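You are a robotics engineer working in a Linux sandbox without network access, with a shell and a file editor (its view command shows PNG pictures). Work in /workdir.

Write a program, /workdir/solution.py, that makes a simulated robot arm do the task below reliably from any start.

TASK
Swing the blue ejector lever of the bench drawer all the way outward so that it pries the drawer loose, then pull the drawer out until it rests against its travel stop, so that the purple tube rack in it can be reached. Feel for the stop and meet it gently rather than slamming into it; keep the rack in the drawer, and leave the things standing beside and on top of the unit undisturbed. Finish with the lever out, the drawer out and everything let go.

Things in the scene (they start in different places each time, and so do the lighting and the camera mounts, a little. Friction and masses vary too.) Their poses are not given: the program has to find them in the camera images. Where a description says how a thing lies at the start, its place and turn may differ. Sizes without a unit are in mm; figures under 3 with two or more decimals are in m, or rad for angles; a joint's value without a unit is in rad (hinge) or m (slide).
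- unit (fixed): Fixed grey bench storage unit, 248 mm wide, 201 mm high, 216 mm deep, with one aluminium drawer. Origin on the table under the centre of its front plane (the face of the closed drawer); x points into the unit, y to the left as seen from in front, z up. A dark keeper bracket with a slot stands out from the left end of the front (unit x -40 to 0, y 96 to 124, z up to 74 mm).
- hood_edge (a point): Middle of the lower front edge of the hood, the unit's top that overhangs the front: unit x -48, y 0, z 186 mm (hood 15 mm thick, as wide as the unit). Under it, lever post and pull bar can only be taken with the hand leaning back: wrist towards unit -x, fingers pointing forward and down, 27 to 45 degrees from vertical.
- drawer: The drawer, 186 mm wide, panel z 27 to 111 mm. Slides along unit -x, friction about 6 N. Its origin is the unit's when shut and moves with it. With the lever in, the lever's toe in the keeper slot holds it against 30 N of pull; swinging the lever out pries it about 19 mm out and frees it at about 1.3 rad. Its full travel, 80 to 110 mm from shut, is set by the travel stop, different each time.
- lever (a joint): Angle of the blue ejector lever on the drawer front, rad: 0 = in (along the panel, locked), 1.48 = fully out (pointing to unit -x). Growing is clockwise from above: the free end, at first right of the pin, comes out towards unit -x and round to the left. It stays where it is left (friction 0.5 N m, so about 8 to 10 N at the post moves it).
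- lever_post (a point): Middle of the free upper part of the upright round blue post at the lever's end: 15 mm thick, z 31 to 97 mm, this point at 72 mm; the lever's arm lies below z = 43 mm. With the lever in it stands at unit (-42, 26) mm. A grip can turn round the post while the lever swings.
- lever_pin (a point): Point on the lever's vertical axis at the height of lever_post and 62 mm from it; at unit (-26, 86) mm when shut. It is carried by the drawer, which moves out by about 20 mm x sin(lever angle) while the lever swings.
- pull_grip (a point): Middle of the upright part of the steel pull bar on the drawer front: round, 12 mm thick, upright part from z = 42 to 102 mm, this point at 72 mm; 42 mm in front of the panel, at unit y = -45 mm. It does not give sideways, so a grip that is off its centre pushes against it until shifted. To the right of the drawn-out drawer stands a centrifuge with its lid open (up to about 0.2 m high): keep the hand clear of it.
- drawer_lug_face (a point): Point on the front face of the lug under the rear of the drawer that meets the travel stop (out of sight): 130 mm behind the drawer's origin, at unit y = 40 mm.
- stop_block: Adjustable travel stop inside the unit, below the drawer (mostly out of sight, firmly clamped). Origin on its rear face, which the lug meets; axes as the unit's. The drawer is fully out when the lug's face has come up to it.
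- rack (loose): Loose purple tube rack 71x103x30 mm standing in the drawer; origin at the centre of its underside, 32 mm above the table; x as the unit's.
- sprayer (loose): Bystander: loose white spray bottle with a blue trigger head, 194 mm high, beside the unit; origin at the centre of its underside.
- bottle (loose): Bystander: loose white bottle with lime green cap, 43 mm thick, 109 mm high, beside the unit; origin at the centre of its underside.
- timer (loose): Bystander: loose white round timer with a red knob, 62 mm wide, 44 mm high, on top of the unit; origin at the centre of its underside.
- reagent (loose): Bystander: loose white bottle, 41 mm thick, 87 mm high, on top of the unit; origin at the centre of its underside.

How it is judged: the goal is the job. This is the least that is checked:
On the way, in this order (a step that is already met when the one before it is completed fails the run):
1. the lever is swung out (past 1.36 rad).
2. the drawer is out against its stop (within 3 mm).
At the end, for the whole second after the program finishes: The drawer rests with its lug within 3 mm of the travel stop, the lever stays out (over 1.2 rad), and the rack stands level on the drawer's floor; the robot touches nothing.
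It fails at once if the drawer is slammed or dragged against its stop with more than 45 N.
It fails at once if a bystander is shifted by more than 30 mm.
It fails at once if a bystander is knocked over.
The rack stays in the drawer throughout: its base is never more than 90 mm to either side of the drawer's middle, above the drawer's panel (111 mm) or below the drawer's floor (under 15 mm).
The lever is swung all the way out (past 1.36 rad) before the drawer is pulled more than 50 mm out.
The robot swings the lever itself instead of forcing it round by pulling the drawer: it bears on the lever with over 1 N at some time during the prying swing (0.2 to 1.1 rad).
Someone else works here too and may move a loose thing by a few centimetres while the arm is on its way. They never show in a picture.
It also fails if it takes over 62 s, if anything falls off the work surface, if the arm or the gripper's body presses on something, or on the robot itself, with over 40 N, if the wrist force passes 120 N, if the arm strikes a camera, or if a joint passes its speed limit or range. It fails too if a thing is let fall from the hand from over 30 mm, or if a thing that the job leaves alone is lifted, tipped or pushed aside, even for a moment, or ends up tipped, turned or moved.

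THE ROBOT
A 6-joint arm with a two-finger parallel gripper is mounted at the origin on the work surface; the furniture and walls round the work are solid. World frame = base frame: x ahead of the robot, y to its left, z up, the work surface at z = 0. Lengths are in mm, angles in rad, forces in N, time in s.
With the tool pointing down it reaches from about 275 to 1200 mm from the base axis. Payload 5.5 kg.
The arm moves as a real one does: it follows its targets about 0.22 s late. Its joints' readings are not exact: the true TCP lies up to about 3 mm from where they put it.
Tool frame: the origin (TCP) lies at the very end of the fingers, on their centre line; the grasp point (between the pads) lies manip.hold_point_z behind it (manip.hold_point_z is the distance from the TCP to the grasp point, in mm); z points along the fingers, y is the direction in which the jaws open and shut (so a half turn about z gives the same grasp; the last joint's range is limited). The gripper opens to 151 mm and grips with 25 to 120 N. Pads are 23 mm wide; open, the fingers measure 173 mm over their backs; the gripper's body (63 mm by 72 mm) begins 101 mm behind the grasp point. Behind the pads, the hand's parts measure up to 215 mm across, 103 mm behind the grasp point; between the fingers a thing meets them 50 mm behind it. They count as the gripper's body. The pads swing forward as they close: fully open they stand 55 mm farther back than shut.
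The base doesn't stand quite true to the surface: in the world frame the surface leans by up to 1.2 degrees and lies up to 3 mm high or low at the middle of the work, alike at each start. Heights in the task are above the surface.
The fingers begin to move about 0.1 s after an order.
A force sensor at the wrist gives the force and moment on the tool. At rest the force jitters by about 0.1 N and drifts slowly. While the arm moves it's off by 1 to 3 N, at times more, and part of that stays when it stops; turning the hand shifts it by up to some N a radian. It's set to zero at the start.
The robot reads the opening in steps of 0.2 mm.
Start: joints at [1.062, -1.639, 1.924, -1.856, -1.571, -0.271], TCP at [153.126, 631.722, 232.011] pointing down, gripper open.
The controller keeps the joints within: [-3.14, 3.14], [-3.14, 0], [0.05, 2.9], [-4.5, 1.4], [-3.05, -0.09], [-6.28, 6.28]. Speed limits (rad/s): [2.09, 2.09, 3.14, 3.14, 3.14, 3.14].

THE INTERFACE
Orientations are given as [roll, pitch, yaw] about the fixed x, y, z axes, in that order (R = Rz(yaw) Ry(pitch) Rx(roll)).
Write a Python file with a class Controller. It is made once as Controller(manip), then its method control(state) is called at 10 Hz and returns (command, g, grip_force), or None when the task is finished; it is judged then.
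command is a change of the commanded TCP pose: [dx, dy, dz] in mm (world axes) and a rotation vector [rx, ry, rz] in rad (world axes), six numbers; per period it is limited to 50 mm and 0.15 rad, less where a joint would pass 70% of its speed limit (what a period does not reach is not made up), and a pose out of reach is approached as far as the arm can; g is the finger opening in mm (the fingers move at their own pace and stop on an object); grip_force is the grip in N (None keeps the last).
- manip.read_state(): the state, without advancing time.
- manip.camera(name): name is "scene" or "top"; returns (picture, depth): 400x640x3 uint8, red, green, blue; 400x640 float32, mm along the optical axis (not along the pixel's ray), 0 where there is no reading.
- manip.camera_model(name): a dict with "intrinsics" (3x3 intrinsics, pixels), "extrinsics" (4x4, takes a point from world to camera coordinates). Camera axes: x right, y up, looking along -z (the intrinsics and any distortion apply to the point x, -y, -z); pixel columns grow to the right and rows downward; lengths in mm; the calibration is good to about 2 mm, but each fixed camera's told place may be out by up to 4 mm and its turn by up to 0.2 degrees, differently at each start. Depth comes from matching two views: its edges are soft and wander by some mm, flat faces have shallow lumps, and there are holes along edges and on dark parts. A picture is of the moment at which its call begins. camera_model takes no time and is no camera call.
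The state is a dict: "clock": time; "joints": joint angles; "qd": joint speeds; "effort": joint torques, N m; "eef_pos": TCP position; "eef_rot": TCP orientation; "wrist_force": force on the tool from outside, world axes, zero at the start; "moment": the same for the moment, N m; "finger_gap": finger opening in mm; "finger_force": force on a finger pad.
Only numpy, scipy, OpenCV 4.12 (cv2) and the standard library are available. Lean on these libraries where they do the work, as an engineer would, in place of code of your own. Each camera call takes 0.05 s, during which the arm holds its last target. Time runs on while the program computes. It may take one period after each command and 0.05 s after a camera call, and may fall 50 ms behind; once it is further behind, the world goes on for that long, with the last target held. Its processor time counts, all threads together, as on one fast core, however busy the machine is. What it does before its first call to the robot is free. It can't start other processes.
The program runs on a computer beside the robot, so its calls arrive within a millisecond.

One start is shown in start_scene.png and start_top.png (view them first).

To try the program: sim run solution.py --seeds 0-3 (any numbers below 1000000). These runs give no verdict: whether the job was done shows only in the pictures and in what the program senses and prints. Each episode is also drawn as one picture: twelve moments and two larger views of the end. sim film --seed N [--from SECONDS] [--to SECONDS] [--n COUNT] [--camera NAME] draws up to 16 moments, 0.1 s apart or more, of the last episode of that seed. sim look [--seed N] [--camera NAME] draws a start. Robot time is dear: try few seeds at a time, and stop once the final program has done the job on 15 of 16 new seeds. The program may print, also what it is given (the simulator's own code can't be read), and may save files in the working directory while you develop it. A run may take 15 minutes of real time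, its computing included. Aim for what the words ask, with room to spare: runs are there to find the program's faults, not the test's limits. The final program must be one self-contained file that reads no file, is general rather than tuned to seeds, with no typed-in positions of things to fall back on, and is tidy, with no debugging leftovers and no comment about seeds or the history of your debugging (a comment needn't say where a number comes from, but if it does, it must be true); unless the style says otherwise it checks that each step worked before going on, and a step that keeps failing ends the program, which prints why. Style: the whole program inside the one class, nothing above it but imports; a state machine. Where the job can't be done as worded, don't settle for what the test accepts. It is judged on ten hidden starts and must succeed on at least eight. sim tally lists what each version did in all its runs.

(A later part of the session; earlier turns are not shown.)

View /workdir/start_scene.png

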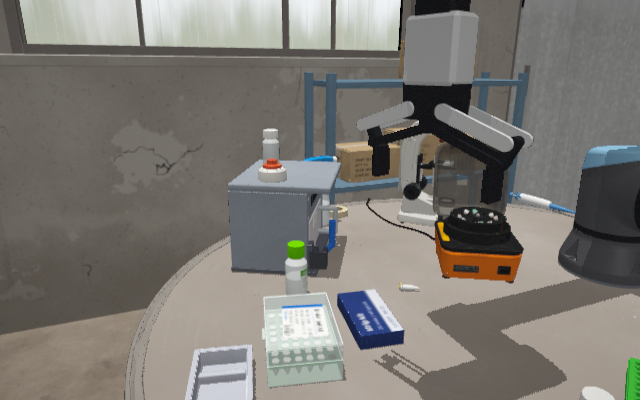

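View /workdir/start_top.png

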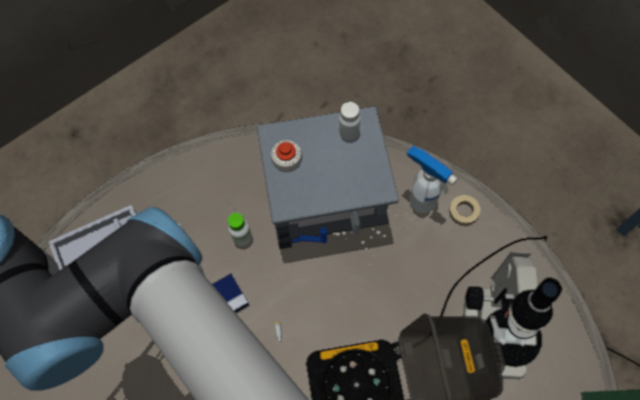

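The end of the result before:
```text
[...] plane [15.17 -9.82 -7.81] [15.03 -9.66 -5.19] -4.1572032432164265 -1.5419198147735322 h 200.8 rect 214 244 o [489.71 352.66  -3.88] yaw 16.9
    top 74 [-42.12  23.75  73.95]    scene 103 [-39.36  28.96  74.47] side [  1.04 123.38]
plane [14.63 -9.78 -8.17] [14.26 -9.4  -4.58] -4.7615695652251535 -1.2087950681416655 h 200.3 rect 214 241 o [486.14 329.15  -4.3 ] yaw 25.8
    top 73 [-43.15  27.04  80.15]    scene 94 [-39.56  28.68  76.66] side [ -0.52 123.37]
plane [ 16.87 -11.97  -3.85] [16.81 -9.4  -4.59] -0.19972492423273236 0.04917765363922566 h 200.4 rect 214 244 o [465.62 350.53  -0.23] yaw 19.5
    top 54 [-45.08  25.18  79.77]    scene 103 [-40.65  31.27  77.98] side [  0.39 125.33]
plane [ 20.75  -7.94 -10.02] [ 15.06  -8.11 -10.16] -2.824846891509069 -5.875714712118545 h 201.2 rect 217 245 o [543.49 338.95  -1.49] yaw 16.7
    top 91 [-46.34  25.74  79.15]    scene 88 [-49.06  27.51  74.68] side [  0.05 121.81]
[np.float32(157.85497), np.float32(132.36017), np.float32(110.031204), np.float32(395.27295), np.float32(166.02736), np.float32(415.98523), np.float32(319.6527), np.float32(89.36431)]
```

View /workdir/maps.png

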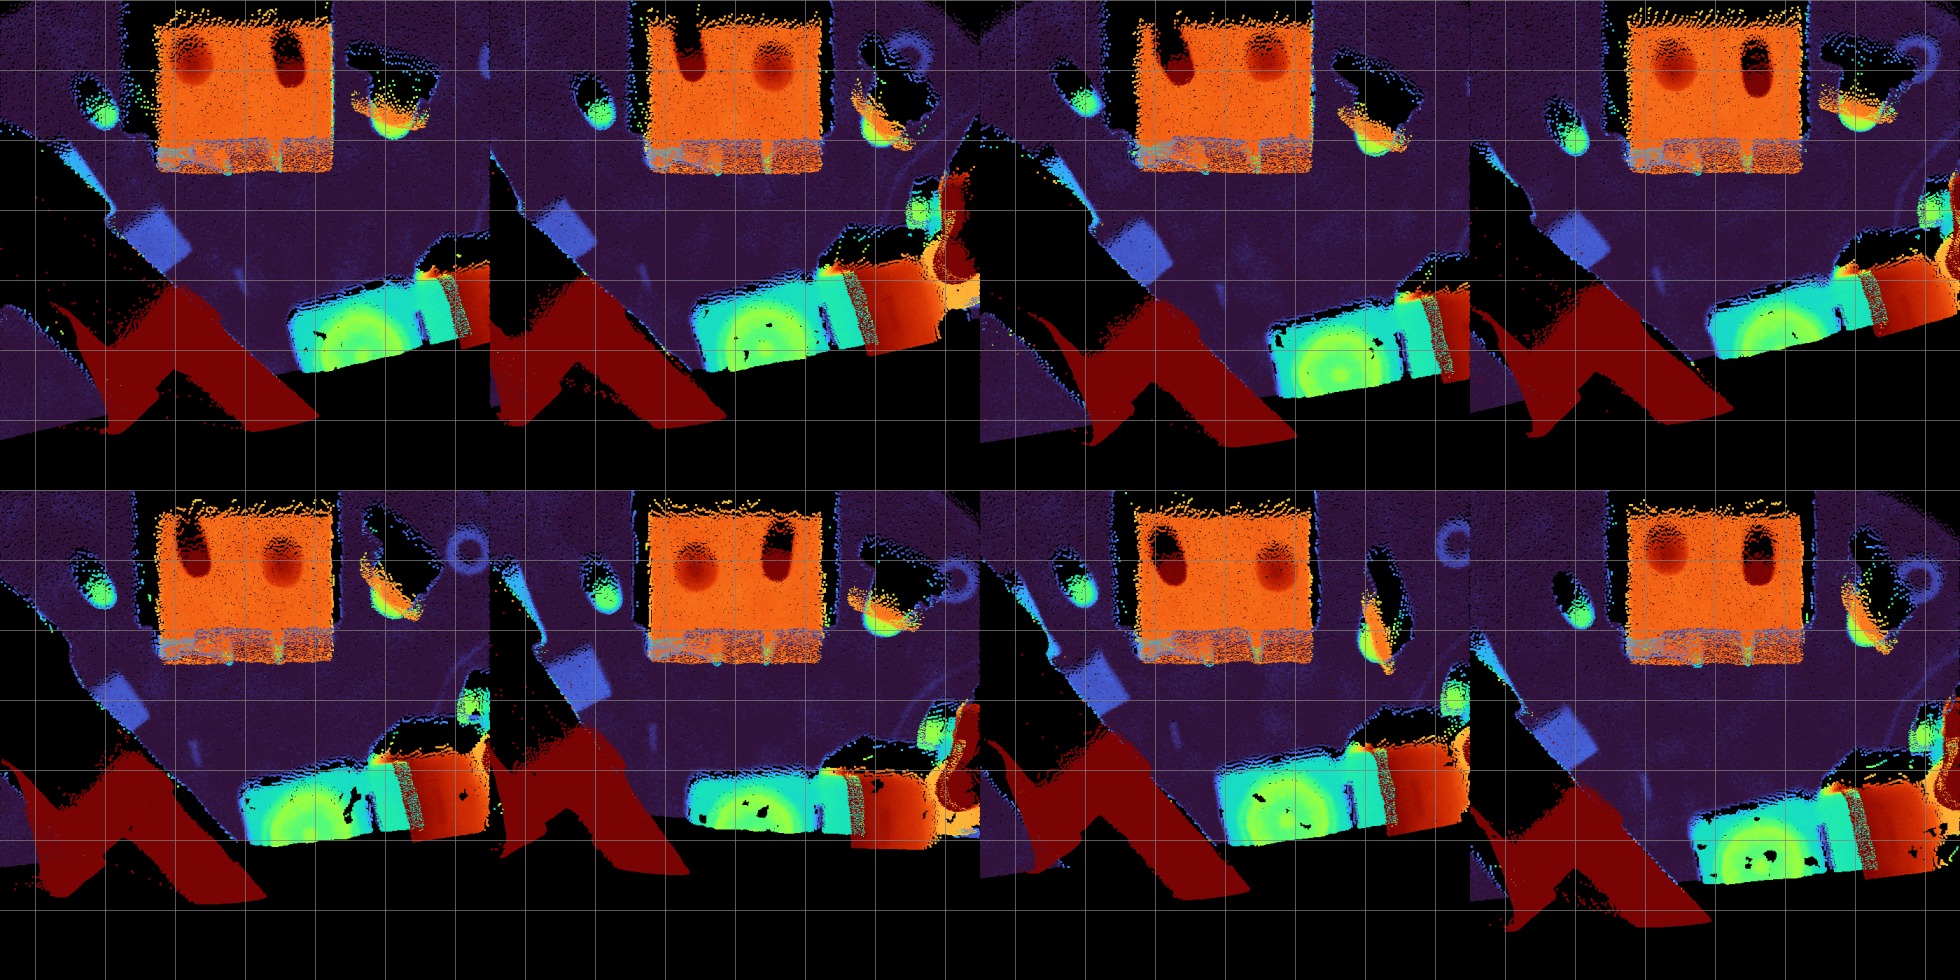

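```bash
cd /workdir; cat > solution.py <<'E'
import cv2
import numpy as np
from scipy import ndimage, optimize
from scipy.spatial.transform import Rotation


class Controller:
    """Swings the ejector lever out, then pulls the drawer to its travel stop.

    A state machine: each state is a generator that yields one command per period and
    returns the name of the next state. Unless marked as world, positions and forces are
    in the unit's frame (x into the unit, y to the left, z up), in mm and N.
    """

    class Fault(Exception):
        """A step did not work."""

    PERIOD = 0.1
    X, Y, Z = np.eye(3)

    # The unit, from its description.
    TOP_HEIGHT = 201.0
    TOP_SIZE = np.array([216.0, 248.0])
    HOOD_X = -48.0
    POST = np.array([-42.0, 26.0, 72.0])
    PIN = np.array([-26.0, 86.0, 72.0])
    BAR = np.array([-42.0, -45.0, 72.0])
    POST_THICKNESS = 15.0
    BAR_THICKNESS = 12.0
    PRY = 20.0
    LEVER_OUT = 1.48
    TRAVEL = (80.0, 110.0)

    # The hand.
    OPENING = 50.0
    STANDOFF = 75.0
    POST_LEAN = np.radians(36)
    BAR_LEAN = np.radians(30)
    BAR_TURN = np.radians(-20)
    GRIP = 30.0

    def __init__(self, manip):
        self.manip = manip
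        self.states = {
            "locate": self.locate,
            "take_post": self.take_post,
            "swing": self.swing,
            "leave_post": self.leave_post,
            "take_bar": self.take_bar,
            "pull": self.pull,
            "leave_bar": self.leave_bar,
        }
        self.state = "locate"
        self.running = self.locate()
        self.sensed = None
        self.opening = self.OPENING
        self.bias = np.zeros(3)

    def control(self, state):
        self.sensed = state
        while self.state != "done":
            try:
                return next(self.running)
            except StopIteration as finished:
                self.state = finished.value
            except self.Fault as fault:
                print(self.state, fault)
                return None
            if self.state != "done":
                self.running = self.states[self.state]()
        return None

    # ---- states

    def locate(self):
        yield np.zeros(6), self.opening, self.GRIP
        self.find_unit()
        self.sync()
        return "take_post"

    def take_post(self):
        attitude = self.attitude(self.POST_LEAN, 0.0)
        grip = self.POST + [3.0, 0.0, 5.0]
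        back = -attitude.apply(self.Z)
        yield from self.move(grip + 160 * back - 30 * self.X, attitude, speed=250)
        yield from self.move(grip + self.STANDOFF * back, speed=150)
        yield from self.settle()
        self.tare(); self.sync()
        yield from self.move(grip, speed=60, guard=12)
        yield from self.settle()
        yield from self.clasp(self.POST_THICKNESS)
        return "swing"

    def swing(self):
        start = self.point()
        angle = 0.0
        shift = np.zeros(3)
        origin = self.goal - self.post_at(0)
        while angle < 1.65:
            tangent = self.post_at(angle + 0.01) - self.post_at(angle)
            tangent /= np.linalg.norm(tangent)
            normal = np.cross(self.Z, tangent)
            force = self.force()
            if angle > 1.3 and -force @ tangent > 25:
                break
            shift += self.give(force, normal) + self.give(force, self.Z)
            angle += 0.025 if angle < 1.35 else 0.008
            yield self.step(origin + self.post_at(angle) + shift)
        print("swing", angle, self.point() - start, shift)
        yield from self.wait(0.5)
        return "leave_post"

    def leave_post(self):
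        yield from self.let_go()
        yield from self.move(self.goal - self.STANDOFF * self.heading.apply(self.Z), speed=100)
        return "take_bar"

    def take_bar(self):
        attitude = self.attitude(self.BAR_LEAN, self.BAR_TURN)
        grip = self.BAR + [-self.PRY, 0.0, 3.0]
        back = -attitude.apply(self.Z)
        yield from self.move(grip + self.STANDOFF * back, attitude, speed=150)
        yield from self.settle()
        self.tare(); self.sync()
        yield from self.move(grip, speed=60, guard=12)
        yield from self.settle()
        yield from self.clasp(self.BAR_THICKNESS)
        return "pull"

    def pull(self):
        start = self.point()
        while True:
            out = self.PRY + start[0] - self.goal[0]
            force = self.force()
            if force[0] > 18 or out > 125:
                break
            rate = 2.0 if out < 68 else 0.4
            yield self.step(self.goal - rate * self.X + self.give(force, self.Y) + self.give(force, self.Z))
        print("pull", out)
        yield from self.wait(0.6)
        return "leave_bar"

    def leave_bar(self):
        yield from self.let_go()
        yield from self.move(self.goal + 100 * self.Z, speed=100)
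        yield from self.settle()
        return "done"

    # ---- gripping

    def clasp(self, thickness):
        self.tare()
        jaws = self.heading.apply(self.Y)
        for k in range(35):
            self.opening = max(0.0, min(self.opening, thickness + 22) - 1.5)
            yield self.step(self.goal + self.give(self.force(), jaws, 1.0))

    def let_go(self):
        self.opening = self.OPENING
        yield from self.wait(1.0)

    # ---- motion

    def post_at(self, angle):
        arm = Rotation.from_rotvec(-angle * self.Z).apply(self.POST - self.PIN)
        return self.PIN - self.PRY * np.sin(angle) * self.X + arm

    def attitude(self, lean, turn):
        return Rotation.from_euler("xyz", [np.pi, -lean, turn])

    def hand(self):
        return self.frame.inv() * Rotation.from_euler("xyz", self.sensed["eef_rot"])

    def point(self):
        tcp = self.frame.inv().apply(self.sensed["eef_pos"] - self.origin)
        return tcp - self.manip.hold_point_z * self.hand().apply(self.Z)

    def force(self):
        return self.frame.inv().apply(self.sensed["wrist_force"]) - self.bias

    def tare(self):
        self.bias = self.bias + self.force()

    def sync(self):
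        self.goal, self.heading = self.point(), self.hand()

    def give(self, force, axis, slack=3.0):
        load = force @ axis
        return axis * np.clip(0.02 * (load - np.clip(load, -slack, slack)), -0.8, 0.8)

    def step(self, goal, heading=None):
        heading = self.heading if heading is None else heading
        reach = self.manip.hold_point_z * self.Z
        shift = goal + heading.apply(reach) - self.goal - self.heading.apply(reach)
        turn = (heading * self.heading.inv()).as_rotvec()
        self.goal, self.heading = goal, heading
        return np.r_[self.frame.apply(shift), self.frame.apply(turn)], self.opening, self.GRIP

    def wait(self, seconds):
        for _ in range(round(seconds / self.PERIOD)):
            yield self.step(self.goal)

    def settle(self):
        yield from self.wait(0.3)
        for _ in range(12):
            if np.abs(self.sensed["qd"]).max() < 0.005:
                break
            yield self.step(self.goal)

    def move(self, goal, heading=None, speed=100.0, guard=30.0):
        start, first = self.goal, self.heading
        turn = np.zeros(3) if heading is None else (heading * first.inv()).as_rotvec()
        seconds = max(np.linalg.norm(goal - start) / speed, np.linalg.norm(turn) / 0.6, 0.3)
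        count = int(np.ceil(seconds / self.PERIOD))
        for share in (1 - np.cos(np.linspace(0, np.pi, count + 1)[1:])) / 2:
            if np.linalg.norm(self.force()) > guard:
                raise self.Fault("the hand ran into something")
            yield self.step(start + share * (goal - start), Rotation.from_rotvec(share * turn) * first)

    # ---- vision

    def view(self, name):
        """Returns a camera's picture, its world points (NaN without depth), its pixels' rays and its place."""
        picture, depth = self.manip.camera(name)
        model = self.manip.camera_model(name)
        to_world = np.linalg.inv(model["extrinsics"])
        rows, columns = np.indices(depth.shape)
        pixels = np.dstack([columns, rows, np.ones_like(rows)]).astype(np.float32)
        to_ray = to_world[:3, :3] @ np.diag([1, -1, -1]) @ np.linalg.inv(model["intrinsics"])
        rays = cv2.transform(pixels, to_ray)
        eye = to_world[:3, 3]
        return picture, eye + rays * np.where(depth > 0, depth, np.nan)[..., None], rays, eye

    @staticmethod
    def fit_surface(points):
        """Returns (a, b, c) of the work surface z = a x + b y + c."""
        points = points[::3, ::3]
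        points = points[(np.abs(points[..., 2]) < 25) & (np.hypot(points[..., 0], points[..., 1]) < 1000)]
        terms = np.c_[points[:, :2], np.ones(len(points))]
        keep = np.ones(len(points), bool)
        for tolerance in (10, 5, 3, 3):
            plane = np.linalg.lstsq(terms[keep], points[keep, 2], rcond=None)[0]
            keep = np.abs(terms @ plane - points[:, 2]) < tolerance
        return plane

    def find_unit(self):
        picture, points, rays, eye = self.view("top")
        side_picture, side_points, _, _ = self.view("scene")
        plane = self.fit_surface(points)
        side_plane = self.fit_surface(side_points)
        up = np.r_[-plane[:2], 1.0]
        level = np.abs(points @ up - plane[2] - self.TOP_HEIGHT) < 7
        labels, count = ndimage.label(cv2.morphologyEx(level.astype(np.uint8), cv2.MORPH_OPEN, np.ones((3, 3))))
        top = labels == np.bincount(labels[labels > 0]).argmax()
        contour = max(cv2.findContours(top.astype(np.uint8), cv2.RETR_EXTERNAL, cv2.CHAIN_APPROX_NONE)[0], key=len)
        edge = rays[contour[:, 0, 1], contour[:, 0, 0]]
        edge = (eye + edge * ((np.median(points[top] @ up) - eye @ up) / (edge @ up))[:, None])[:, :2]
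        centre, size, degrees = cv2.minAreaRect(edge.astype(np.float32))
        yaw = np.radians(degrees) + (np.pi / 2 if size[0] > size[1] else 0.0)
        if np.dot(centre, [np.cos(yaw), np.sin(yaw)]) < 0:
            yaw -= np.pi

        def misfit(guess):
            c, s = np.cos(guess[2]), np.sin(guess[2])
            local = (edge - guess[:2]) @ [[c, -s], [s, c]]
            return (np.abs(local) - self.TOP_SIZE / 2).max(axis=1) - guess[3]

        fit = optimize.least_squares(misfit, [*centre, yaw, 0.0], loss="cauchy", f_scale=2.0, x_scale=[1, 1, 0.01, 1])
        x, y, yaw, margin = fit.x
        slope = (plane[:2] + side_plane[:2]) / 2
        tilt = Rotation.from_rotvec([slope[1], -slope[0], 0.0])
        self.frame = tilt * Rotation.from_rotvec(yaw * self.Z)
        middle = np.array([x, y, plane @ [x, y, 1] + self.TOP_HEIGHT])
        self.origin = middle - self.frame.apply([self.HOOD_X + self.TOP_SIZE[0] / 2, 0, self.TOP_HEIGHT])
        local = (side_points - self.origin) @ self.frame.as_matrix()
        hsv = cv2.cvtColor(side_picture, cv2.COLOR_RGB2HSV)
        blue = cv2.inRange(hsv, (98, 130, 25), (122, 255, 255)) > 0
        post = blue & (np.abs(local - self.POST - 6 * self.Z) < [25, 30, 25]).all(axis=2)
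        wall = (np.abs(local - [85, 124, 110]) < [65, 15, 60]).all(axis=2)
        seen = np.median(local[post], axis=0)
        foot = np.r_[self.origin[:2], 1]
        offset = np.array([seen[0] + 2 - self.POST[0], np.median(local[wall][:, 1]) - 124, (side_plane - plane) @ foot])
        print("unit", self.origin.round(1), round(np.degrees(yaw), 1), round(margin, 1), np.median(np.abs(fit.fun)).round(2), offset.round(1), seen.round(1))
        self.origin = self.origin + self.frame.apply(offset / 2)
E
cat > mk.sh <<'E'
#!/bin/bash
# builds dbg.py = solution + logging
cat solution.py > dbg.py
cat >> dbg.py <<'X'

import os, pickle
_C = Controller
class Controller(_C):
    def control(self, st):
        if not hasattr(self,'log'): self.log=[]; self.pics=[]
        prev=self.state
        r=_C.control(self,st)
        if hasattr(self,'goal'):
            self.log.append((st['clock'],self.state,self.point(),self.goal.copy(),self.force(),st['finger_gap'],st['finger_force'],self.opening,st['joints'],self.frame.inv().apply(st['moment'])))
        if r is None:
            tag='%d_%d'%tuple(self.origin[:2])
            pickle.dump(self.log,open('logs/%s.pkl'%tag,'wb'))
            print('log',tag,'elbow max %.2f'%max(l[8][2] for l in self.log))
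        return r
X
E
cat > show.py <<'E'
import pickle,sys,numpy as np
np.set_printoptions(precision=1,suppress=True,linewidth=170,floatmode='fixed')
L=pickle.load(open('logs/%s.pkl'%sys.argv[1],'rb'));a,b,n=float(sys.argv[2]),float(sys.argv[3]),int(sys.argv[4])
f=lambda v:' '.join('%7.1f'%x for x in v)
for l in L[::n]:
    if a<=l[0]<=b:print('%5.1f %-10s'%l[:2],f(l[2]),'|',f(l[3]-l[2]),'|F',f(l[4]),'| gap %.1f ff %.1f cmd %.0f'%l[5:8])
E
chmod +x mk.sh; mkdir -p logs; ./mk.sh; sim run dbg.py --seeds 0; ls pics logs
```

```text
seed 0: ran (45.45 s, 0.05 s of it while the program computed)
  peaks (forces smoothed over 0.04 s; joint_speed as a share of its limit): {'wrist_N': 50.91, 'joint_speed': 0.26}
  printed:
    unit [514.4 333.7   5.9] 11.8 -6.2 0.94 [ -1.2  -1.4 -10.1] [-45.2  27.5  68.4]
    swing 1.6229999999999993 [-70.54791498  72.04355488   0.42597431] [-6.29420043 -3.48035093  2.11896952]
    pull 115.09668659264756
    log 514_332 elbow max 2.72
seed 0 drawn, picture: /workdir/pics/film_9_0.png
1 run
logs:
514_332.pkl

pics:
film_9_0.png
```

View /workdir/pics/film_9_0.png

```bash
cd /workdir; python3 show.py 514_332 4 50 2
```

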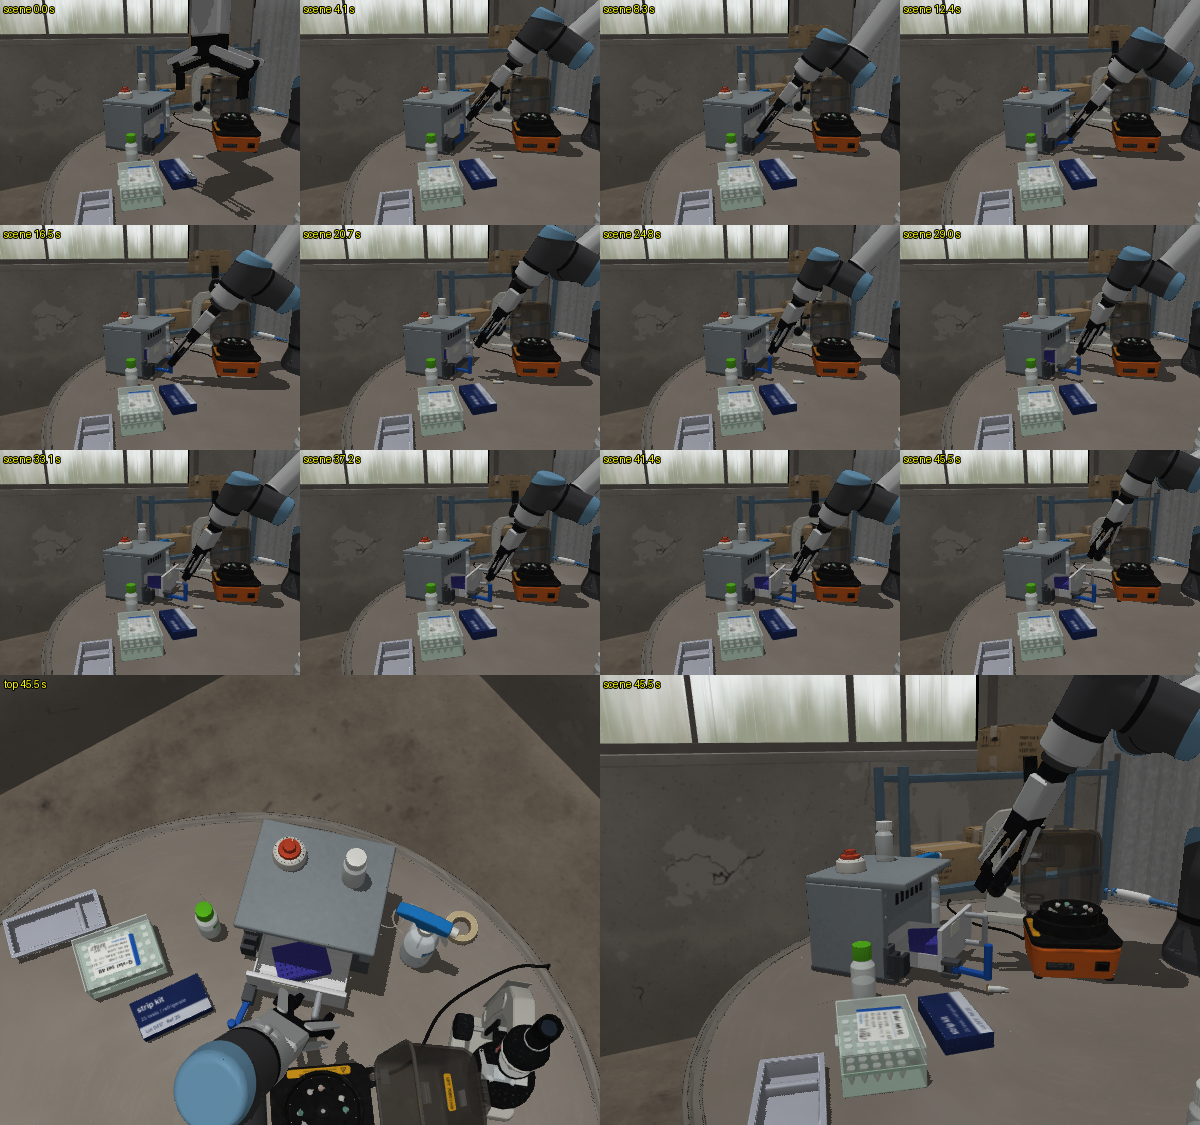

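```text
  4.0 take_post    -82.8    26.0   137.2 |     5.2    -0.0    -7.1 |F    -0.1     0.1     0.2 | gap 49.9 ff 0.0 cmd 50
  4.2 take_post    -79.9    26.0   133.5 |    11.0    -0.0   -15.3 |F    -0.1    -0.3     0.6 | gap 49.9 ff 0.0 cmd 50
  4.5 take_post    -73.3    26.1   124.5 |    14.9    -0.1   -20.8 |F     0.2     0.3    -0.1 | gap 49.9 ff 0.0 cmd 50
  4.7 take_post    -64.0    26.1   111.7 |    15.4    -0.1   -21.6 |F     0.3    -0.1    -0.0 | gap 49.9 ff 0.0 cmd 50
  4.8 take_post    -54.0    26.1    98.0 |    12.4    -0.1   -17.5 |F     0.1    -0.4    -0.3 | gap 49.9 ff 0.0 cmd 50
  5.0 take_post    -45.6    26.0    86.3 |     6.6    -0.0    -9.3 |F     0.2    -0.1    -0.2 | gap 49.9 ff 0.0 cmd 50
  5.2 take_post    -40.7    26.0    79.4 |     1.7     0.0    -2.4 |F     0.0    -0.5    -0.0 | gap 49.9 ff 0.0 cmd 50
  5.5 take_post    -39.2    26.0    77.4 |     0.2     0.0    -0.4 |F    -0.0     0.0     0.2 | gap 49.9 ff 0.0 cmd 50
  5.7 take_post    -39.0    26.0    77.0 |    -0.0     0.0     0.0 |F     0.0     0.0     0.0 | gap 49.9 ff 0.0 cmd 36
  5.8 take_post    -38.9    26.0    76.9 |    -0.1     0.0     0.1 |F     0.1    -0.1    -0.2 | gap 36.5 ff 0.0 cmd 32
  6.0 take_post    -38.9    26.0    76.9 |    -0.1     0.0     0.1 |F     0.1    -0.2    -0.1 | gap 32.4 ff 0.0 cmd 30
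  6.2 take_post    -38.9    26.0    76.9 |    -0.1     0.0     0.1 |F     0.1    -0.0    -0.1 | gap 29.6 ff 0.0 cmd 26
  6.5 take_post    -38.9    26.0    76.9 |    -0.1    -0.0     0.1 |F     0.1    -0.0    -0.1 | gap 26.5 ff 0.0 cmd 24
  6.7 take_post    -38.9    26.0    76.9 |    -0.1    -0.0     0.1 |F     0.1    -0.1    -0.2 | gap 23.4 ff 0.0 cmd 20
  6.8 take_post    -38.9    26.2    76.9 |    -0.1    -0.2     0.1 |F    -0.6     2.4     0.4 | gap 20.5 ff 1.3 cmd 18
  7.0 take_post    -39.0    27.0    77.0 |    -0.0    -0.7     0.0 |F    -2.8    11.5     1.3 | gap 17.7 ff 5.8 cmd 14
  7.2 take_post    -39.1    27.9    77.0 |     0.1    -0.9    -0.0 |F    -4.3    20.1     1.6 | gap 14.8 ff 10.0 cmd 12
  7.5 take_post    -39.1    28.2    77.1 |     0.1    -0.5    -0.1 |F    -9.1    16.0     7.1 | gap 13.2 ff 30.6 cmd 8
  7.7 take_post    -39.0    28.5    77.1 |     0.0    -0.3    -0.1 |F   -10.8    10.7     9.2 | gap 13.2 ff 31.0 cmd 6
  7.8 take_post    -39.0    28.6    77.1 |     0.0    -0.2    -0.1 |F   -12.0     6.5    10.8 | gap 13.2 ff 31.3 cmd 2
  8.1 take_post    -39.0    28.8    77.1 |     0.0    -0.2    -0.1 |F   -12.8     3.8    11.9 | gap 13.2 ff 31.5 cmd 0
  8.2 take_post    -39.0    28.8    77.1 |     0.0    -0.2    -0.1 |F   -13.3     2.0    12.8 | gap 13.2 ff 31.7 cmd 0
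  8.4 take_post    -39.0    28.9    77.1 |    -0.0    -0.2    -0.1 |F   -13.5     1.4    13.1 | gap 13.2 ff 31.7 cmd 0
  8.7 take_post    -39.0    28.9    77.1 |    -0.0    -0.3    -0.1 |F   -13.8     0.9    13.1 | gap 13.2 ff 31.8 cmd 0
  8.8 take_post    -39.0    28.9    77.1 |    -0.0    -0.3    -0.1 |F   -13.7     0.9    13.2 | gap 13.2 ff 31.8 cmd 0
  9.1 take_post    -39.0    28.9    77.1 |    -0.0    -0.3    -0.1 |F   -13.8     0.8    13.2 | gap 13.2 ff 31.8 cmd 0
  9.2 swing        -39.0    28.9    77.2 |    -3.9     0.6     0.2 |F   -11.5     1.0    11.8 | gap 13.2 ff 31.5 cmd 0
  9.4 swing        -40.6    29.2    77.5 |    -6.3     1.4    -0.1 |F     6.4    -0.3    -2.3 | gap 13.2 ff 30.0 cmd 0
  9.7 swing        -44.0    29.8    77.7 |    -6.7     1.8    -0.4 |F    12.1    -1.4    -6.5 | gap 13.2 ff 30.2 cmd 0
  9.8 swing        -47.8    30.8    77.7 |    -6.8     2.2    -0.5 |F    11.6    -2.9    -5.1 | gap 13.2 ff 30.2 cmd 0
 10.1 swing        -51.5    31.8    77.7 |    -6.8     2.6    -0.6 |F    10.4    -5.0    -3.8 | gap 13.2 ff 30.2 cmd 0
 10.2 swing        -55.2    33.0    77.7 |    -6.7     3.0    -0.6 |F     9.2    -8.1    -1.8 | gap 13.2 ff 30.3 cmd 0
 10.4 swing        -58.9    34.3    77.6 |    -6.6     3.4    -0.5 |F     8.5   -10.6    -0.7 | gap 13.2 ff 30.3 cmd 0
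 10.7 swing        -62.5    35.7    77.6 |    -6.5     3.6    -0.5 |F     7.1   -13.6     1.3 | gap 13.2 ff 30.3 cmd 0
 10.8 swing        -66.1    37.2    77.6 |    -6.4     3.8    -0.5 |F     6.2   -14.6     1.5 | gap 13.2 ff 30.1 cmd 0
 11.1 swing        -69.6    39.0    77.6 |    -6.2     4.0    -0.5 |F     6.8   -13.7     1.5 | gap 13.2 ff 29.8 cmd 0
 11.2 swing        -73.0    40.8    77.6 |    -5.9     4.2    -0.5 |F     6.3   -13.2     1.6 | gap 13.1 ff 29.8 cmd 0
 11.4 swing        -76.3    42.9    77.6 |    -5.7     4.4    -0.5 |F     6.3   -13.1     1.1 | gap 13.1 ff 29.8 cmd 0
 11.7 swing        -79.4    45.0    77.5 |    -5.4     4.6    -0.4 |F     6.6   -12.5     1.4 | gap 13.1 ff 29.8 cmd 0
 11.8 swing        -82.4    47.0    77.5 |    -5.2     4.9    -0.4 |F     4.0   -15.8     3.5 | gap 13.1 ff 29.9 cmd 0
 12.1 swing        -85.2    49.2    77.5 |    -5.0     5.1    -0.3 |F     1.5   -18.5     5.4 | gap 13.1 ff 30.0 cmd 0
 12.2 swing        -88.0    51.4    77.4 |    -4.8     5.3    -0.1 |F    -0.7   -20.2     7.6 | gap 13.1 ff 30.0 cmd 0
 12.4 swing        -90.8    53.7    77.4 |    -4.5     5.5     0.1 |F    -2.1   -21.2     7.8 | gap 13.1 ff 29.6 cmd 0
 12.7 swing        -93.5    56.1    77.5 |    -4.2     5.6     0.3 |F    -2.7   -21.2     7.5 | gap 13.1 ff 29.5 cmd 0
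 12.8 swing        -96.0    58.5    77.5 |    -3.8     5.8     0.4 |F    -3.8   -21.3     7.3 | gap 13.1 ff 29.6 cmd 0
 13.1 swing        -98.4    61.1    77.5 |    -3.3     6.0     0.5 |F    -4.3   -21.7     6.6 | gap 13.1 ff 29.5 cmd 0
 13.2 swing       -100.6    63.7    77.5 |    -2.9     6.1     0.7 |F    -5.9   -22.0     6.7 | gap 12.9 ff 29.5 cmd 0
 13.4 swing       -102.7    66.4    77.5 |    -2.5     6.3     0.9 |F    -7.9   -22.1     7.8 | gap 12.9 ff 29.5 cmd 0
 13.7 swing       -104.6    69.1    77.5 |    -2.2     6.4     1.1 |F   -10.4   -23.2     8.3 | gap 12.9 ff 29.5 cmd 0
 13.8 swing       -106.3    71.9    77.5 |    -1.7     6.6     1.3 |F   -11.7   -23.2     8.2 | gap 12.9 ff 29.5 cmd 0
 14.1 swing       -108.0    74.8    77.6 |    -1.3     6.7     1.4 |F   -12.6   -22.0     7.6 | gap 12.9 ff 29.4 cmd 0
 14.2 swing       -109.3    77.9    77.6 |    -0.7     6.6     1.5 |F   -11.8   -19.7     5.4 | gap 12.9 ff 29.7 cmd 0
 14.4 swing       -110.3    81.2    77.8 |    -0.1     6.4     1.4 |F    -5.0   -15.4    -1.3 | gap 12.7 ff 29.9 cmd 0
 14.7 swing       -111.0    84.3    77.8 |     0.4     5.4     1.3 |F    -5.3   -15.1    -1.5 | gap 12.5 ff 29.9 cmd 0
 14.8 swing       -111.3    86.9    77.8 |     0.6     3.7     1.4 |F    -5.3   -14.8    -1.8 | gap 12.5 ff 30.0 cmd 0
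 15.1 swing       -111.4    88.4    77.8 |     0.8     3.2     1.4 |F    -5.1   -15.1    -1.7 | gap 12.5 ff 30.0 cmd 0
 15.2 swing       -111.4    89.5    77.7 |     0.8     3.1     1.4 |F    -5.2   -14.7    -1.7 | gap 12.5 ff 30.0 cmd 0
 15.4 swing       -111.5    90.5    77.7 |     0.9     3.1     1.4 |F    -5.0   -14.4    -1.7 | gap 12.5 ff 30.0 cmd 0
 15.7 swing       -111.4    91.5    77.7 |     0.9     3.1     1.4 |F    -5.2   -15.0    -1.9 | gap 12.5 ff 30.0 cmd 0
 15.8 swing       -111.4    92.5    77.7 |     1.0     3.1     1.4 |F    -6.4   -14.8    -1.0 | gap 12.5 ff 30.2 cmd 0
 16.1 swing       -111.3    93.5    77.7 |     1.0     3.1     1.4 |F    -5.4   -14.4    -1.8 | gap 12.5 ff 30.1 cmd 0
 16.2 swing       -111.2    94.5    77.7 |     1.1     3.1     1.4 |F    -5.7   -14.6    -1.7 | gap 12.5 ff 30.1 cmd 0
 16.4 swing       -111.1    95.4    77.7 |     1.2     3.1     1.4 |F    -6.3   -14.9    -1.3 | gap 12.5 ff 30.2 cmd 0
 16.6 swing       -110.9    96.4    77.7 |     1.2     3.0     1.4 |F    -5.2   -14.1    -2.1 | gap 12.3 ff 30.0 cmd 0
 16.9 swing       -110.7    97.4    77.7 |     1.2     3.0     1.4 |F    -5.6   -14.0    -1.8 | gap 12.3 ff 30.1 cmd 0
 17.1 swing       -110.5    98.4    77.7 |     1.3     3.0     1.4 |F    -5.7   -14.3    -1.8 | gap 12.3 ff 30.1 cmd 0
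 17.2 swing       -110.3    99.3    77.7 |     1.3     3.0     1.4 |F    -5.9   -14.1    -2.0 | gap 12.3 ff 30.1 cmd 0
 17.4 swing       -110.0   100.2    77.7 |     1.3     3.1     1.4 |F    -5.9   -16.2    -1.8 | gap 12.3 ff 30.2 cmd 0
 17.6 swing       -109.7   100.7    77.6 |     1.3     3.6     1.5 |F    -5.8   -21.8    -0.9 | gap 12.3 ff 30.4 cmd 0
 17.9 swing       -109.4   101.2    77.5 |     1.0     3.1     1.6 |F    -5.4   -26.4     0.1 | gap 12.3 ff 30.4 cmd 0
 18.1 swing       -109.2   101.4    77.5 |     0.9     2.9     1.6 |F    -5.6   -29.2     1.2 | gap 12.3 ff 30.6 cmd 0
 18.2 leave_post  -109.2   101.4    77.5 |     0.8     2.8     1.6 |F    -5.7   -29.7     1.3 | gap 12.3 ff 30.6 cmd 50
 18.4 leave_post  -108.7   103.6    78.4 |     0.3     0.7     0.7 |F     0.0     0.5     0.5 | gap 26.7 ff 0.0 cmd 50
 18.6 leave_post  -108.2   104.2    79.0 |    -0.1     0.0     0.1 |F     0.2    -0.1    -0.1 | gap 49.9 ff 0.0 cmd 50
 18.9 leave_post  -108.3   104.3    79.0 |    -0.1    -0.0     0.1 |F     0.2    -0.2     0.0 | gap 49.9 ff 0.0 cmd 50
 19.1 leave_post  -108.2   104.2    79.0 |    -0.1     0.0     0.1 |F     0.3    -0.2    -0.1 | gap 49.9 ff 0.0 cmd 50
 19.2 leave_post  -108.2   104.2    79.0 |    -1.8     0.0     2.4 |F     0.2    -0.1    -0.0 | gap 49.9 ff 0.0 cmd 50
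 19.4 leave_post  -109.1   104.2    80.0 |   -12.9     0.0    17.8 |F     0.4     0.2    -0.5 | gap 49.9 ff 0.0 cmd 50
 19.6 leave_post  -115.9   104.3    89.4 |   -23.0    -0.0    31.6 |F     0.7     0.4    -0.5 | gap 49.9 ff 0.0 cmd 50
 19.9 leave_post  -129.4   104.5   108.5 |   -21.3    -0.2    29.0 |F    -0.4    -0.5    -0.8 | gap 49.9 ff 0.0 cmd 50
 20.1 take_bar    -143.2   104.6   127.7 |    -7.9    -3.7    12.1 |F    -0.4    -0.5    -0.2 | gap 49.9 ff 0.0 cmd 50
 20.2 take_bar    -149.5   102.8   137.2 |     8.5   -26.7     2.7 |F    -0.6     0.5     0.0 | gap 49.9 ff 0.0 cmd 50
 20.4 take_bar    -145.4    88.6   139.2 |    20.6   -52.5     0.7 |F    -0.8     1.2    -0.2 | gap 49.9 ff 0.0 cmd 50
 20.6 take_bar    -132.7    57.5   139.6 |    24.1   -61.6     0.4 |F     0.0    -0.3    -0.5 | gap 49.9 ff 0.0 cmd 50
 20.9 take_bar    -116.8    18.9   139.7 |    18.2   -47.7     0.2 |F     0.5    -0.7     0.7 | gap 49.9 ff 0.0 cmd 50
 21.1 take_bar    -104.1   -13.2   139.9 |     6.8   -19.0     0.1 |F     0.2    -0.7    -0.0 | gap 49.9 ff 0.0 cmd 50
 21.2 take_bar     -98.5   -28.0   139.9 |     1.3    -4.2     0.0 |F     1.0    -0.7     0.0 | gap 49.9 ff 0.0 cmd 50
 21.4 take_bar     -97.3   -31.4   139.9 |     0.1    -0.7     0.1 |F     0.3    -0.2    -0.1 | gap 49.9 ff 0.0 cmd 50
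 21.6 take_bar     -97.2   -32.0   139.8 |     0.5    -0.2    -0.9 |F     0.0     0.0     0.0 | gap 49.9 ff 0.0 cmd 50
 21.9 take_bar     -96.9   -32.2   139.4 |     4.1    -1.4    -7.7 |F     0.1    -0.2     0.5 | gap 49.9 ff 0.0 cmd 50
 22.1 take_bar     -94.6   -33.0   135.4 |     8.7    -3.2   -16.5 |F    -0.4    -0.2     0.6 | gap 49.9 ff 0.0 cmd 50
 22.2 take_bar     -89.3   -34.9   125.8 |    11.8    -4.4   -22.2 |F    -0.7    -0.3     0.6 | gap 49.9 ff 0.0 cmd 50
 22.4 take_bar     -81.8   -37.6   112.1 |    12.2    -4.6   -23.1 |F    -0.2     0.1     0.3 | gap 49.9 ff 0.0 cmd 50
 22.6 take_bar     -73.9   -40.6    97.4 |     9.9    -3.7   -18.7 |F    -0.6    -0.3     0.4 | gap 49.9 ff 0.0 cmd 50
 22.9 take_bar     -67.3   -43.1    84.9 |     5.3    -1.9    -9.9 |F     0.4    -0.2    -0.3 | gap 49.9 ff 0.0 cmd 50
 23.1 take_bar     -63.4   -44.6    77.7 |     1.4    -0.4    -2.7 |F    -0.4    -0.5     0.4 | gap 49.9 ff 0.0 cmd 50
 23.2 take_bar     -62.3   -45.0    75.5 |     0.3     0.0    -0.5 |F    -0.2    -0.2     0.2 | gap 49.9 ff 0.0 cmd 50
 23.4 take_bar     -62.0   -45.1    75.1 |     0.0     0.1    -0.1 |F     0.0     0.0     0.0 | gap 49.9 ff 0.0 cmd 32
 23.6 take_bar     -62.0   -45.1    75.0 |    -0.0     0.1    -0.0 |F     0.1    -0.2    -0.1 | gap 35.7 ff 0.0 cmd 30
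 23.9 take_bar     -62.0   -45.1    75.0 |    -0.0     0.1    -0.0 |F     0.1    -0.0     0.0 | gap 29.6 ff 0.0 cmd 26
 24.1 take_bar     -62.0   -45.1    75.0 |    -0.0     0.1     0.0 |F     0.1    -0.0    -0.0 | gap 26.5 ff 0.0 cmd 24
 24.2 take_bar     -61.8   -44.6    75.1 |    -0.2    -0.3    -0.1 |F     0.5     6.2     0.5 | gap 23.6 ff 3.1 cmd 20
 24.4 take_bar     -61.6   -43.7    75.3 |    -0.2    -0.7    -0.3 |F     1.1    15.8     0.7 | gap 20.7 ff 7.8 cmd 18
 24.6 take_bar     -61.3   -42.8    75.5 |    -0.2    -0.9    -0.5 |F     0.7    24.2     1.8 | gap 17.9 ff 11.6 cmd 14
 24.9 take_bar     -60.9   -41.7    75.6 |    -0.2    -1.0    -0.6 |F    -0.2    29.7     3.1 | gap 15.0 ff 14.1 cmd 12
 25.1 take_bar     -60.6   -40.5    75.7 |    -0.2    -1.1    -0.7 |F    -1.7    33.4     5.0 | gap 11.9 ff 15.8 cmd 8
 25.2 take_bar     -60.2   -39.8    75.9 |    -0.2    -0.9    -0.9 |F    -6.2    29.8    10.3 | gap 9.6 ff 29.7 cmd 6
 25.4 take_bar     -59.8   -39.4    75.8 |    -0.3    -0.5    -0.8 |F    -6.1    21.4    10.7 | gap 9.6 ff 29.4 cmd 2
 25.6 take_bar     -59.6   -39.1    75.8 |    -0.4    -0.3    -0.8 |F    -6.1    14.6    11.1 | gap 9.6 ff 29.4 cmd 0
 25.9 take_bar     -59.4   -38.9    75.8 |    -0.5    -0.2    -0.8 |F    -6.0     9.9    11.5 | gap 9.6 ff 29.3 cmd 0
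 26.1 take_bar     -59.2   -38.8    75.8 |    -0.6    -0.2    -0.8 |F    -6.0     7.1    11.8 | gap 9.6 ff 29.3 cmd 0
 26.2 take_bar     -59.2   -38.7    75.8 |    -0.6    -0.2    -0.8 |F    -6.0     5.3    11.8 | gap 9.6 ff 29.3 cmd 0
 26.4 take_bar     -59.1   -38.7    75.8 |    -0.7    -0.2    -0.8 |F    -6.0     4.3    11.7 | gap 9.6 ff 29.3 cmd 0
 26.6 take_bar     -59.1   -38.7    75.8 |    -0.7    -0.2    -0.8 |F    -6.1     3.7    11.8 | gap 9.6 ff 29.3 cmd 0
 26.9 take_bar     -59.1   -38.7    75.8 |    -0.7    -0.2    -0.8 |F    -6.1     3.6    11.8 | gap 9.6 ff 29.3 cmd 0
 27.1 pull         -59.1   -38.7    75.8 |    -4.6    -0.2    -0.5 |F    -2.7     3.1     9.2 | gap 9.6 ff 29.4 cmd 0
 27.2 pull         -61.1   -38.7    76.0 |    -6.7    -0.2    -0.7 |F     6.4     2.3     0.1 | gap 9.4 ff 29.8 cmd 0
 27.4 pull         -64.8   -38.7    76.0 |    -7.0    -0.2    -0.7 |F     6.4     2.3     0.3 | gap 9.4 ff 29.8 cmd 0
 27.6 pull         -68.7   -38.7    76.0 |    -7.1    -0.1    -0.7 |F     6.1     2.0     0.1 | gap 9.4 ff 29.8 cmd 0
 27.9 pull         -72.7   -38.8    76.0 |    -7.1    -0.1    -0.7 |F     6.0     1.7     0.2 | gap 9.4 ff 29.8 cmd 0
 28.1 pull         -76.7   -38.8    76.0 |    -7.1    -0.1    -0.7 |F     6.3     1.4     0.5 | gap 9.4 ff 29.8 cmd 0
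 28.2 pull         -80.7   -38.8    76.0 |    -7.1    -0.1    -0.7 |F     6.1     0.9    -0.1 | gap 9.4 ff 29.8 cmd 0
 28.4 pull         -84.7   -38.8    76.0 |    -7.1    -0.0    -0.7 |F     6.0     0.7     0.2 | gap 9.4 ff 29.8 cmd 0
 28.6 pull         -88.7   -38.8    76.0 |    -7.1     0.0    -0.7 |F     6.7     0.3     0.4 | gap 9.4 ff 29.8 cmd 0
 28.9 pull         -92.7   -38.9    76.0 |    -7.1     0.0    -0.7 |F     6.2    -0.1     0.3 | gap 9.4 ff 29.8 cmd 0
 29.1 pull         -96.7   -38.9    76.0 |    -7.1     0.0    -0.7 |F     6.4    -0.2     0.6 | gap 9.4 ff 29.8 cmd 0
 29.2 pull        -100.7   -38.9    76.0 |    -7.1     0.1    -0.7 |F     6.1    -0.6     0.6 | gap 9.4 ff 29.8 cmd 0
 29.4 pull        -104.6   -38.9    76.1 |    -4.0     0.1    -0.8 |F     6.1    -0.9     1.0 | gap 9.4 ff 29.9 cmd 0
 29.6 pull        -106.9   -38.9    76.1 |    -2.5     0.1    -0.8 |F     6.2    -1.0     0.9 | gap 9.4 ff 29.9 cmd 0
 29.9 pull        -108.0   -39.0    76.1 |    -2.2     0.1    -0.8 |F     6.5    -0.8     1.1 | gap 9.4 ff 29.9 cmd 0
 30.1 pull        -108.8   -39.0    76.1 |    -2.1     0.1    -0.8 |F     6.3    -1.1     1.2 | gap 9.4 ff 29.9 cmd 0
 30.2 pull        -109.6   -39.0    76.1 |    -2.1     0.1    -0.8 |F     6.3    -1.1     1.2 | gap 9.4 ff 29.9 cmd 0
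 30.4 pull        -110.4   -39.0    76.1 |    -2.1     0.1    -0.8 |F     6.3    -1.3     1.3 | gap 9.4 ff 29.9 cmd 0
 30.6 pull        -111.2   -39.0    76.1 |    -2.1     0.1    -0.8 |F     6.3    -1.4     1.3 | gap 9.4 ff 29.9 cmd 0
 30.9 pull        -112.1   -39.0    76.1 |    -2.1     0.1    -0.8 |F     6.4    -1.3     1.6 | gap 9.4 ff 29.9 cmd 0
 31.1 pull        -112.9   -39.0    76.1 |    -2.1     0.1    -0.8 |F     6.2    -1.5     1.4 | gap 9.4 ff 29.9 cmd 0
 31.2 pull        -113.6   -39.0    76.1 |    -2.1     0.1    -0.8 |F     6.5    -1.6     1.2 | gap 9.4 ff 29.9 cmd 0
 31.4 pull        -114.4   -39.0    76.1 |    -2.1     0.1    -0.8 |F     6.3    -1.7     1.6 | gap 9.4 ff 29.9 cmd 0
 31.6 pull        -115.2   -39.0    76.1 |    -2.1     0.2    -0.8 |F     6.2    -1.8     1.6 | gap 9.4 ff 29.9 cmd 0
 31.9 pull        -116.0   -39.0    76.1 |    -2.1     0.2    -0.8 |F     6.3    -1.5     1.7 | gap 9.4 ff 29.9 cmd 0
 32.0 pull        -116.8   -39.0    76.1 |    -2.1     0.2    -0.8 |F     6.3    -1.7     1.7 | gap 9.4 ff 29.9 cmd 0
 32.2 pull        -117.6   -39.0    76.1 |    -2.1     0.2    -0.8 |F     6.4    -1.9     1.5 | gap 9.4 ff 29.9 cmd 0
 32.5 pull        -118.4   -39.0    76.1 |    -2.1     0.2    -0.8 |F     6.3    -1.9     1.6 | gap 9.4 ff 29.9 cmd 0
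 32.6 pull        -119.2   -39.0    76.1 |    -2.1     0.2    -0.8 |F     6.3    -2.3     1.7 | gap 9.4 ff 29.9 cmd 0
 32.9 pull        -120.0   -39.0    76.1 |    -2.1     0.2    -0.8 |F     6.0    -2.2     1.8 | gap 9.4 ff 29.9 cmd 0
 33.0 pull        -120.8   -39.0    76.1 |    -2.1     0.2    -0.8 |F     6.2    -2.1     1.9 | gap 9.4 ff 29.9 cmd 0
 33.2 pull        -121.6   -39.0    76.1 |    -2.1     0.2    -0.8 |F     6.5    -2.2     1.8 | gap 9.4 ff 29.9 cmd 0
 33.5 pull        -122.4   -39.0    76.1 |    -2.1     0.2    -0.8 |F     6.3    -2.1     1.8 | gap 9.4 ff 29.9 cmd 0
 33.6 pull        -123.2   -39.0    76.1 |    -2.1     0.2    -0.8 |F     6.4    -2.3     1.8 | gap 9.4 ff 29.9 cmd 0
 33.9 pull        -124.0   -39.0    76.1 |    -2.1     0.2    -0.8 |F     6.3    -2.6     1.9 | gap 9.4 ff 29.9 cmd 0
 34.0 pull        -124.8   -39.1    76.2 |    -2.1     0.2    -0.9 |F     6.2    -2.6     1.9 | gap 9.4 ff 29.9 cmd 0
 34.2 pull        -125.6   -39.1    76.1 |    -2.1     0.2    -0.9 |F     6.1    -2.7     1.9 | gap 9.4 ff 29.9 cmd 0
 34.5 pull        -126.4   -39.1    76.2 |    -2.1     0.2    -0.9 |F     6.2    -2.8     1.9 | gap 9.4 ff 29.9 cmd 0
 34.6 pull        -127.2   -39.1    76.2 |    -2.1     0.2    -0.9 |F     6.4    -2.7     2.2 | gap 9.4 ff 29.9 cmd 0
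 34.9 pull        -128.0   -39.1    76.2 |    -2.1     0.2    -0.9 |F     6.4    -2.7     2.0 | gap 9.4 ff 29.9 cmd 0
 35.0 pull        -128.8   -39.1    76.2 |    -2.1     0.2    -0.9 |F     6.3    -2.9     1.8 | gap 9.4 ff 29.9 cmd 0
 35.2 pull        -129.6   -39.1    76.2 |    -2.1     0.2    -0.9 |F     6.1    -3.0     2.2 | gap 9.4 ff 29.9 cmd 0
 35.5 pull        -130.4   -39.1    76.2 |    -2.1     0.2    -0.9 |F     6.1    -3.1     2.0 | gap 9.4 ff 29.9 cmd 0
 35.6 pull        -131.2   -39.1    76.2 |    -2.2     0.2    -0.9 |F     6.3    -3.1     2.0 | gap 9.4 ff 29.9 cmd 0
 35.9 pull        -132.0   -39.1    76.2 |    -2.1     0.2    -0.9 |F     6.1    -3.0     2.1 | gap 9.4 ff 29.9 cmd 0
 36.0 pull        -132.8   -39.1    76.2 |    -2.2     0.2    -0.9 |F     6.3    -3.2     2.3 | gap 9.4 ff 29.9 cmd 0
 36.2 pull        -133.6   -39.1    76.2 |    -2.2     0.2    -0.9 |F     6.4    -3.1     2.2 | gap 9.4 ff 29.9 cmd 0
 36.5 pull        -134.4   -39.1    76.2 |    -2.2     0.2    -0.9 |F     6.2    -3.2     2.1 | gap 9.4 ff 29.9 cmd 0
 36.6 pull        -135.2   -39.1    76.2 |    -2.2     0.2    -0.9 |F     6.2    -3.1     2.1 | gap 9.4 ff 29.9 cmd 0
 36.9 pull        -136.0   -39.1    76.2 |    -2.2     0.2    -0.9 |F     6.2    -3.1     2.4 | gap 9.4 ff 29.9 cmd 0
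 37.0 pull        -136.8   -39.1    76.2 |    -2.2     0.2    -0.9 |F     6.3    -3.3     2.2 | gap 9.4 ff 29.9 cmd 0
 37.2 pull        -137.6   -39.1    76.2 |    -2.2     0.2    -0.9 |F     6.3    -3.4     2.4 | gap 9.4 ff 29.9 cmd 0
 37.5 pull        -138.4   -39.1    76.2 |    -2.2     0.2    -0.9 |F     6.3    -3.3     2.2 | gap 9.4 ff 29.9 cmd 0
 37.6 pull        -139.2   -39.2    76.2 |    -2.2     0.2    -0.9 |F     6.2    -3.3     2.5 | gap 9.4 ff 29.9 cmd 0
 37.9 pull        -140.0   -39.2    76.2 |    -2.2     0.2    -0.9 |F     6.1    -3.2     2.6 | gap 9.4 ff 29.9 cmd 0
 38.0 pull        -140.8   -39.2    76.2 |    -2.2     0.2    -0.9 |F     6.1    -3.0     2.3 | gap 9.4 ff 30.0 cmd 0
 38.2 pull        -141.6   -39.2    76.2 |    -2.2     0.2    -0.9 |F     6.2    -3.3     2.4 | gap 9.4 ff 30.0 cmd 0
 38.5 pull        -142.4   -39.2    76.2 |    -2.2     0.2    -0.9 |F     6.4    -3.1     2.4 | gap 9.4 ff 30.0 cmd 0
 38.6 pull        -143.2   -39.2    76.2 |    -2.2     0.2    -0.9 |F     6.3    -3.0     2.3 | gap 9.4 ff 30.0 cmd 0
 38.9 pull        -144.0   -39.2    76.2 |    -2.2     0.2    -0.9 |F     6.3    -3.2     2.4 | gap 9.4 ff 30.0 cmd 0
 39.0 pull        -144.8   -39.2    76.2 |    -2.2     0.2    -0.9 |F     6.4    -3.1     2.6 | gap 9.4 ff 30.0 cmd 0
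 39.2 pull        -145.6   -39.2    76.2 |    -2.2     0.2    -0.9 |F     6.1    -3.0     2.5 | gap 9.4 ff 30.0 cmd 0
 39.5 pull        -146.4   -39.2    76.2 |    -2.2     0.2    -0.9 |F     6.1    -3.3     2.7 | gap 9.4 ff 30.0 cmd 0
 39.6 pull        -147.2   -39.2    76.2 |    -2.2     0.2    -0.9 |F     6.3    -3.2     2.6 | gap 9.4 ff 30.0 cmd 0
 39.9 pull        -148.0   -39.2    76.2 |    -2.2     0.2    -0.9 |F     6.3    -3.3     2.8 | gap 9.4 ff 30.0 cmd 0
 40.0 pull        -148.8   -39.2    76.2 |    -2.2     0.2    -0.9 |F     6.2    -3.0     2.6 | gap 9.4 ff 30.0 cmd 0
 40.2 pull        -149.6   -39.2    76.2 |    -2.2     0.2    -0.9 |F     6.2    -3.3     2.7 | gap 9.4 ff 30.0 cmd 0
 40.5 pull        -150.4   -39.2    76.2 |    -2.2     0.2    -0.9 |F     6.3    -3.2     2.7 | gap 9.4 ff 30.0 cmd 0
 40.6 pull        -151.2   -39.3    76.2 |    -2.2     0.2    -0.9 |F     6.3    -3.2     2.9 | gap 9.4 ff 30.0 cmd 0
 40.9 pull        -152.0   -39.3    76.2 |    -2.2     0.2    -0.9 |F     6.1    -3.0     2.8 | gap 9.4 ff 30.0 cmd 0
 41.0 pull        -152.4   -39.2    76.4 |    -1.8     0.2    -1.1 |F    31.2    -4.6   -17.4 | gap 9.0 ff 30.4 cmd 0
 41.2 pull        -152.6   -39.3    76.5 |    -1.6     0.2    -1.2 |F    41.1    -4.8   -25.5 | gap 8.8 ff 30.7 cmd 0
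 41.5 pull        -152.6   -39.2    76.5 |    -1.6     0.2    -1.2 |F    42.8    -4.9   -26.7 | gap 8.8 ff 30.7 cmd 0
 41.6 leave_bar   -152.6   -39.2    76.5 |    -1.6     0.2    -1.2 |F    43.1    -4.9   -27.1 | gap 8.8 ff 30.8 cmd 50
 41.9 leave_bar   -154.1   -39.2    75.3 |    -0.1     0.1     0.0 |F    -0.0    -0.1     0.0 | gap 39.2 ff 0.0 cmd 50
 42.0 leave_bar   -154.1   -39.2    75.3 |    -0.1     0.1    -0.0 |F     0.3    -0.1    -0.1 | gap 49.9 ff 0.0 cmd 50
 42.2 leave_bar   -154.1   -39.2    75.3 |    -0.0     0.1     0.0 |F     0.3    -0.2    -0.1 | gap 49.9 ff 0.0 cmd 50
 42.5 leave_bar   -154.1   -39.2    75.3 |    -0.0     0.1    -0.0 |F     0.2    -0.2    -0.0 | gap 49.9 ff 0.0 cmd 50
 42.6 leave_bar   -154.1   -39.2    75.4 |    -0.0     0.1     9.5 |F     0.2    -0.4    -0.2 | gap 49.9 ff 0.0 cmd 50
 42.9 leave_bar   -154.2   -39.2    79.8 |     0.0     0.2    30.1 |F     0.4     0.1    -0.8 | gap 49.9 ff 0.0 cmd 50
 43.0 leave_bar   -153.9   -39.1    96.6 |    -0.2     0.1    44.1 |F     0.7     0.5    -0.5 | gap 49.9 ff 0.0 cmd 50
 43.2 leave_bar   -153.5   -39.0   123.5 |    -0.7    -0.1    42.2 |F     0.1    -0.3    -0.1 | gap 49.9 ff 0.0 cmd 50
 43.5 leave_bar   -153.4   -38.9   151.0 |    -0.7    -0.1    24.3 |F     0.3     0.0     0.2 | gap 49.9 ff 0.0 cmd 50
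 43.6 leave_bar   -153.7   -39.0   168.7 |    -0.5    -0.0     6.6 |F     0.3    -0.2     0.5 | gap 49.9 ff 0.0 cmd 50
 43.9 leave_bar   -154.0   -39.1   174.1 |    -0.2     0.1     1.2 |F     0.1    -0.1     0.0 | gap 49.9 ff 0.0 cmd 50
 44.0 leave_bar   -154.1   -39.1   175.1 |    -0.1     0.1     0.2 |F     0.1    -0.4    -0.1 | gap 49.9 ff 0.0 cmd 50
```

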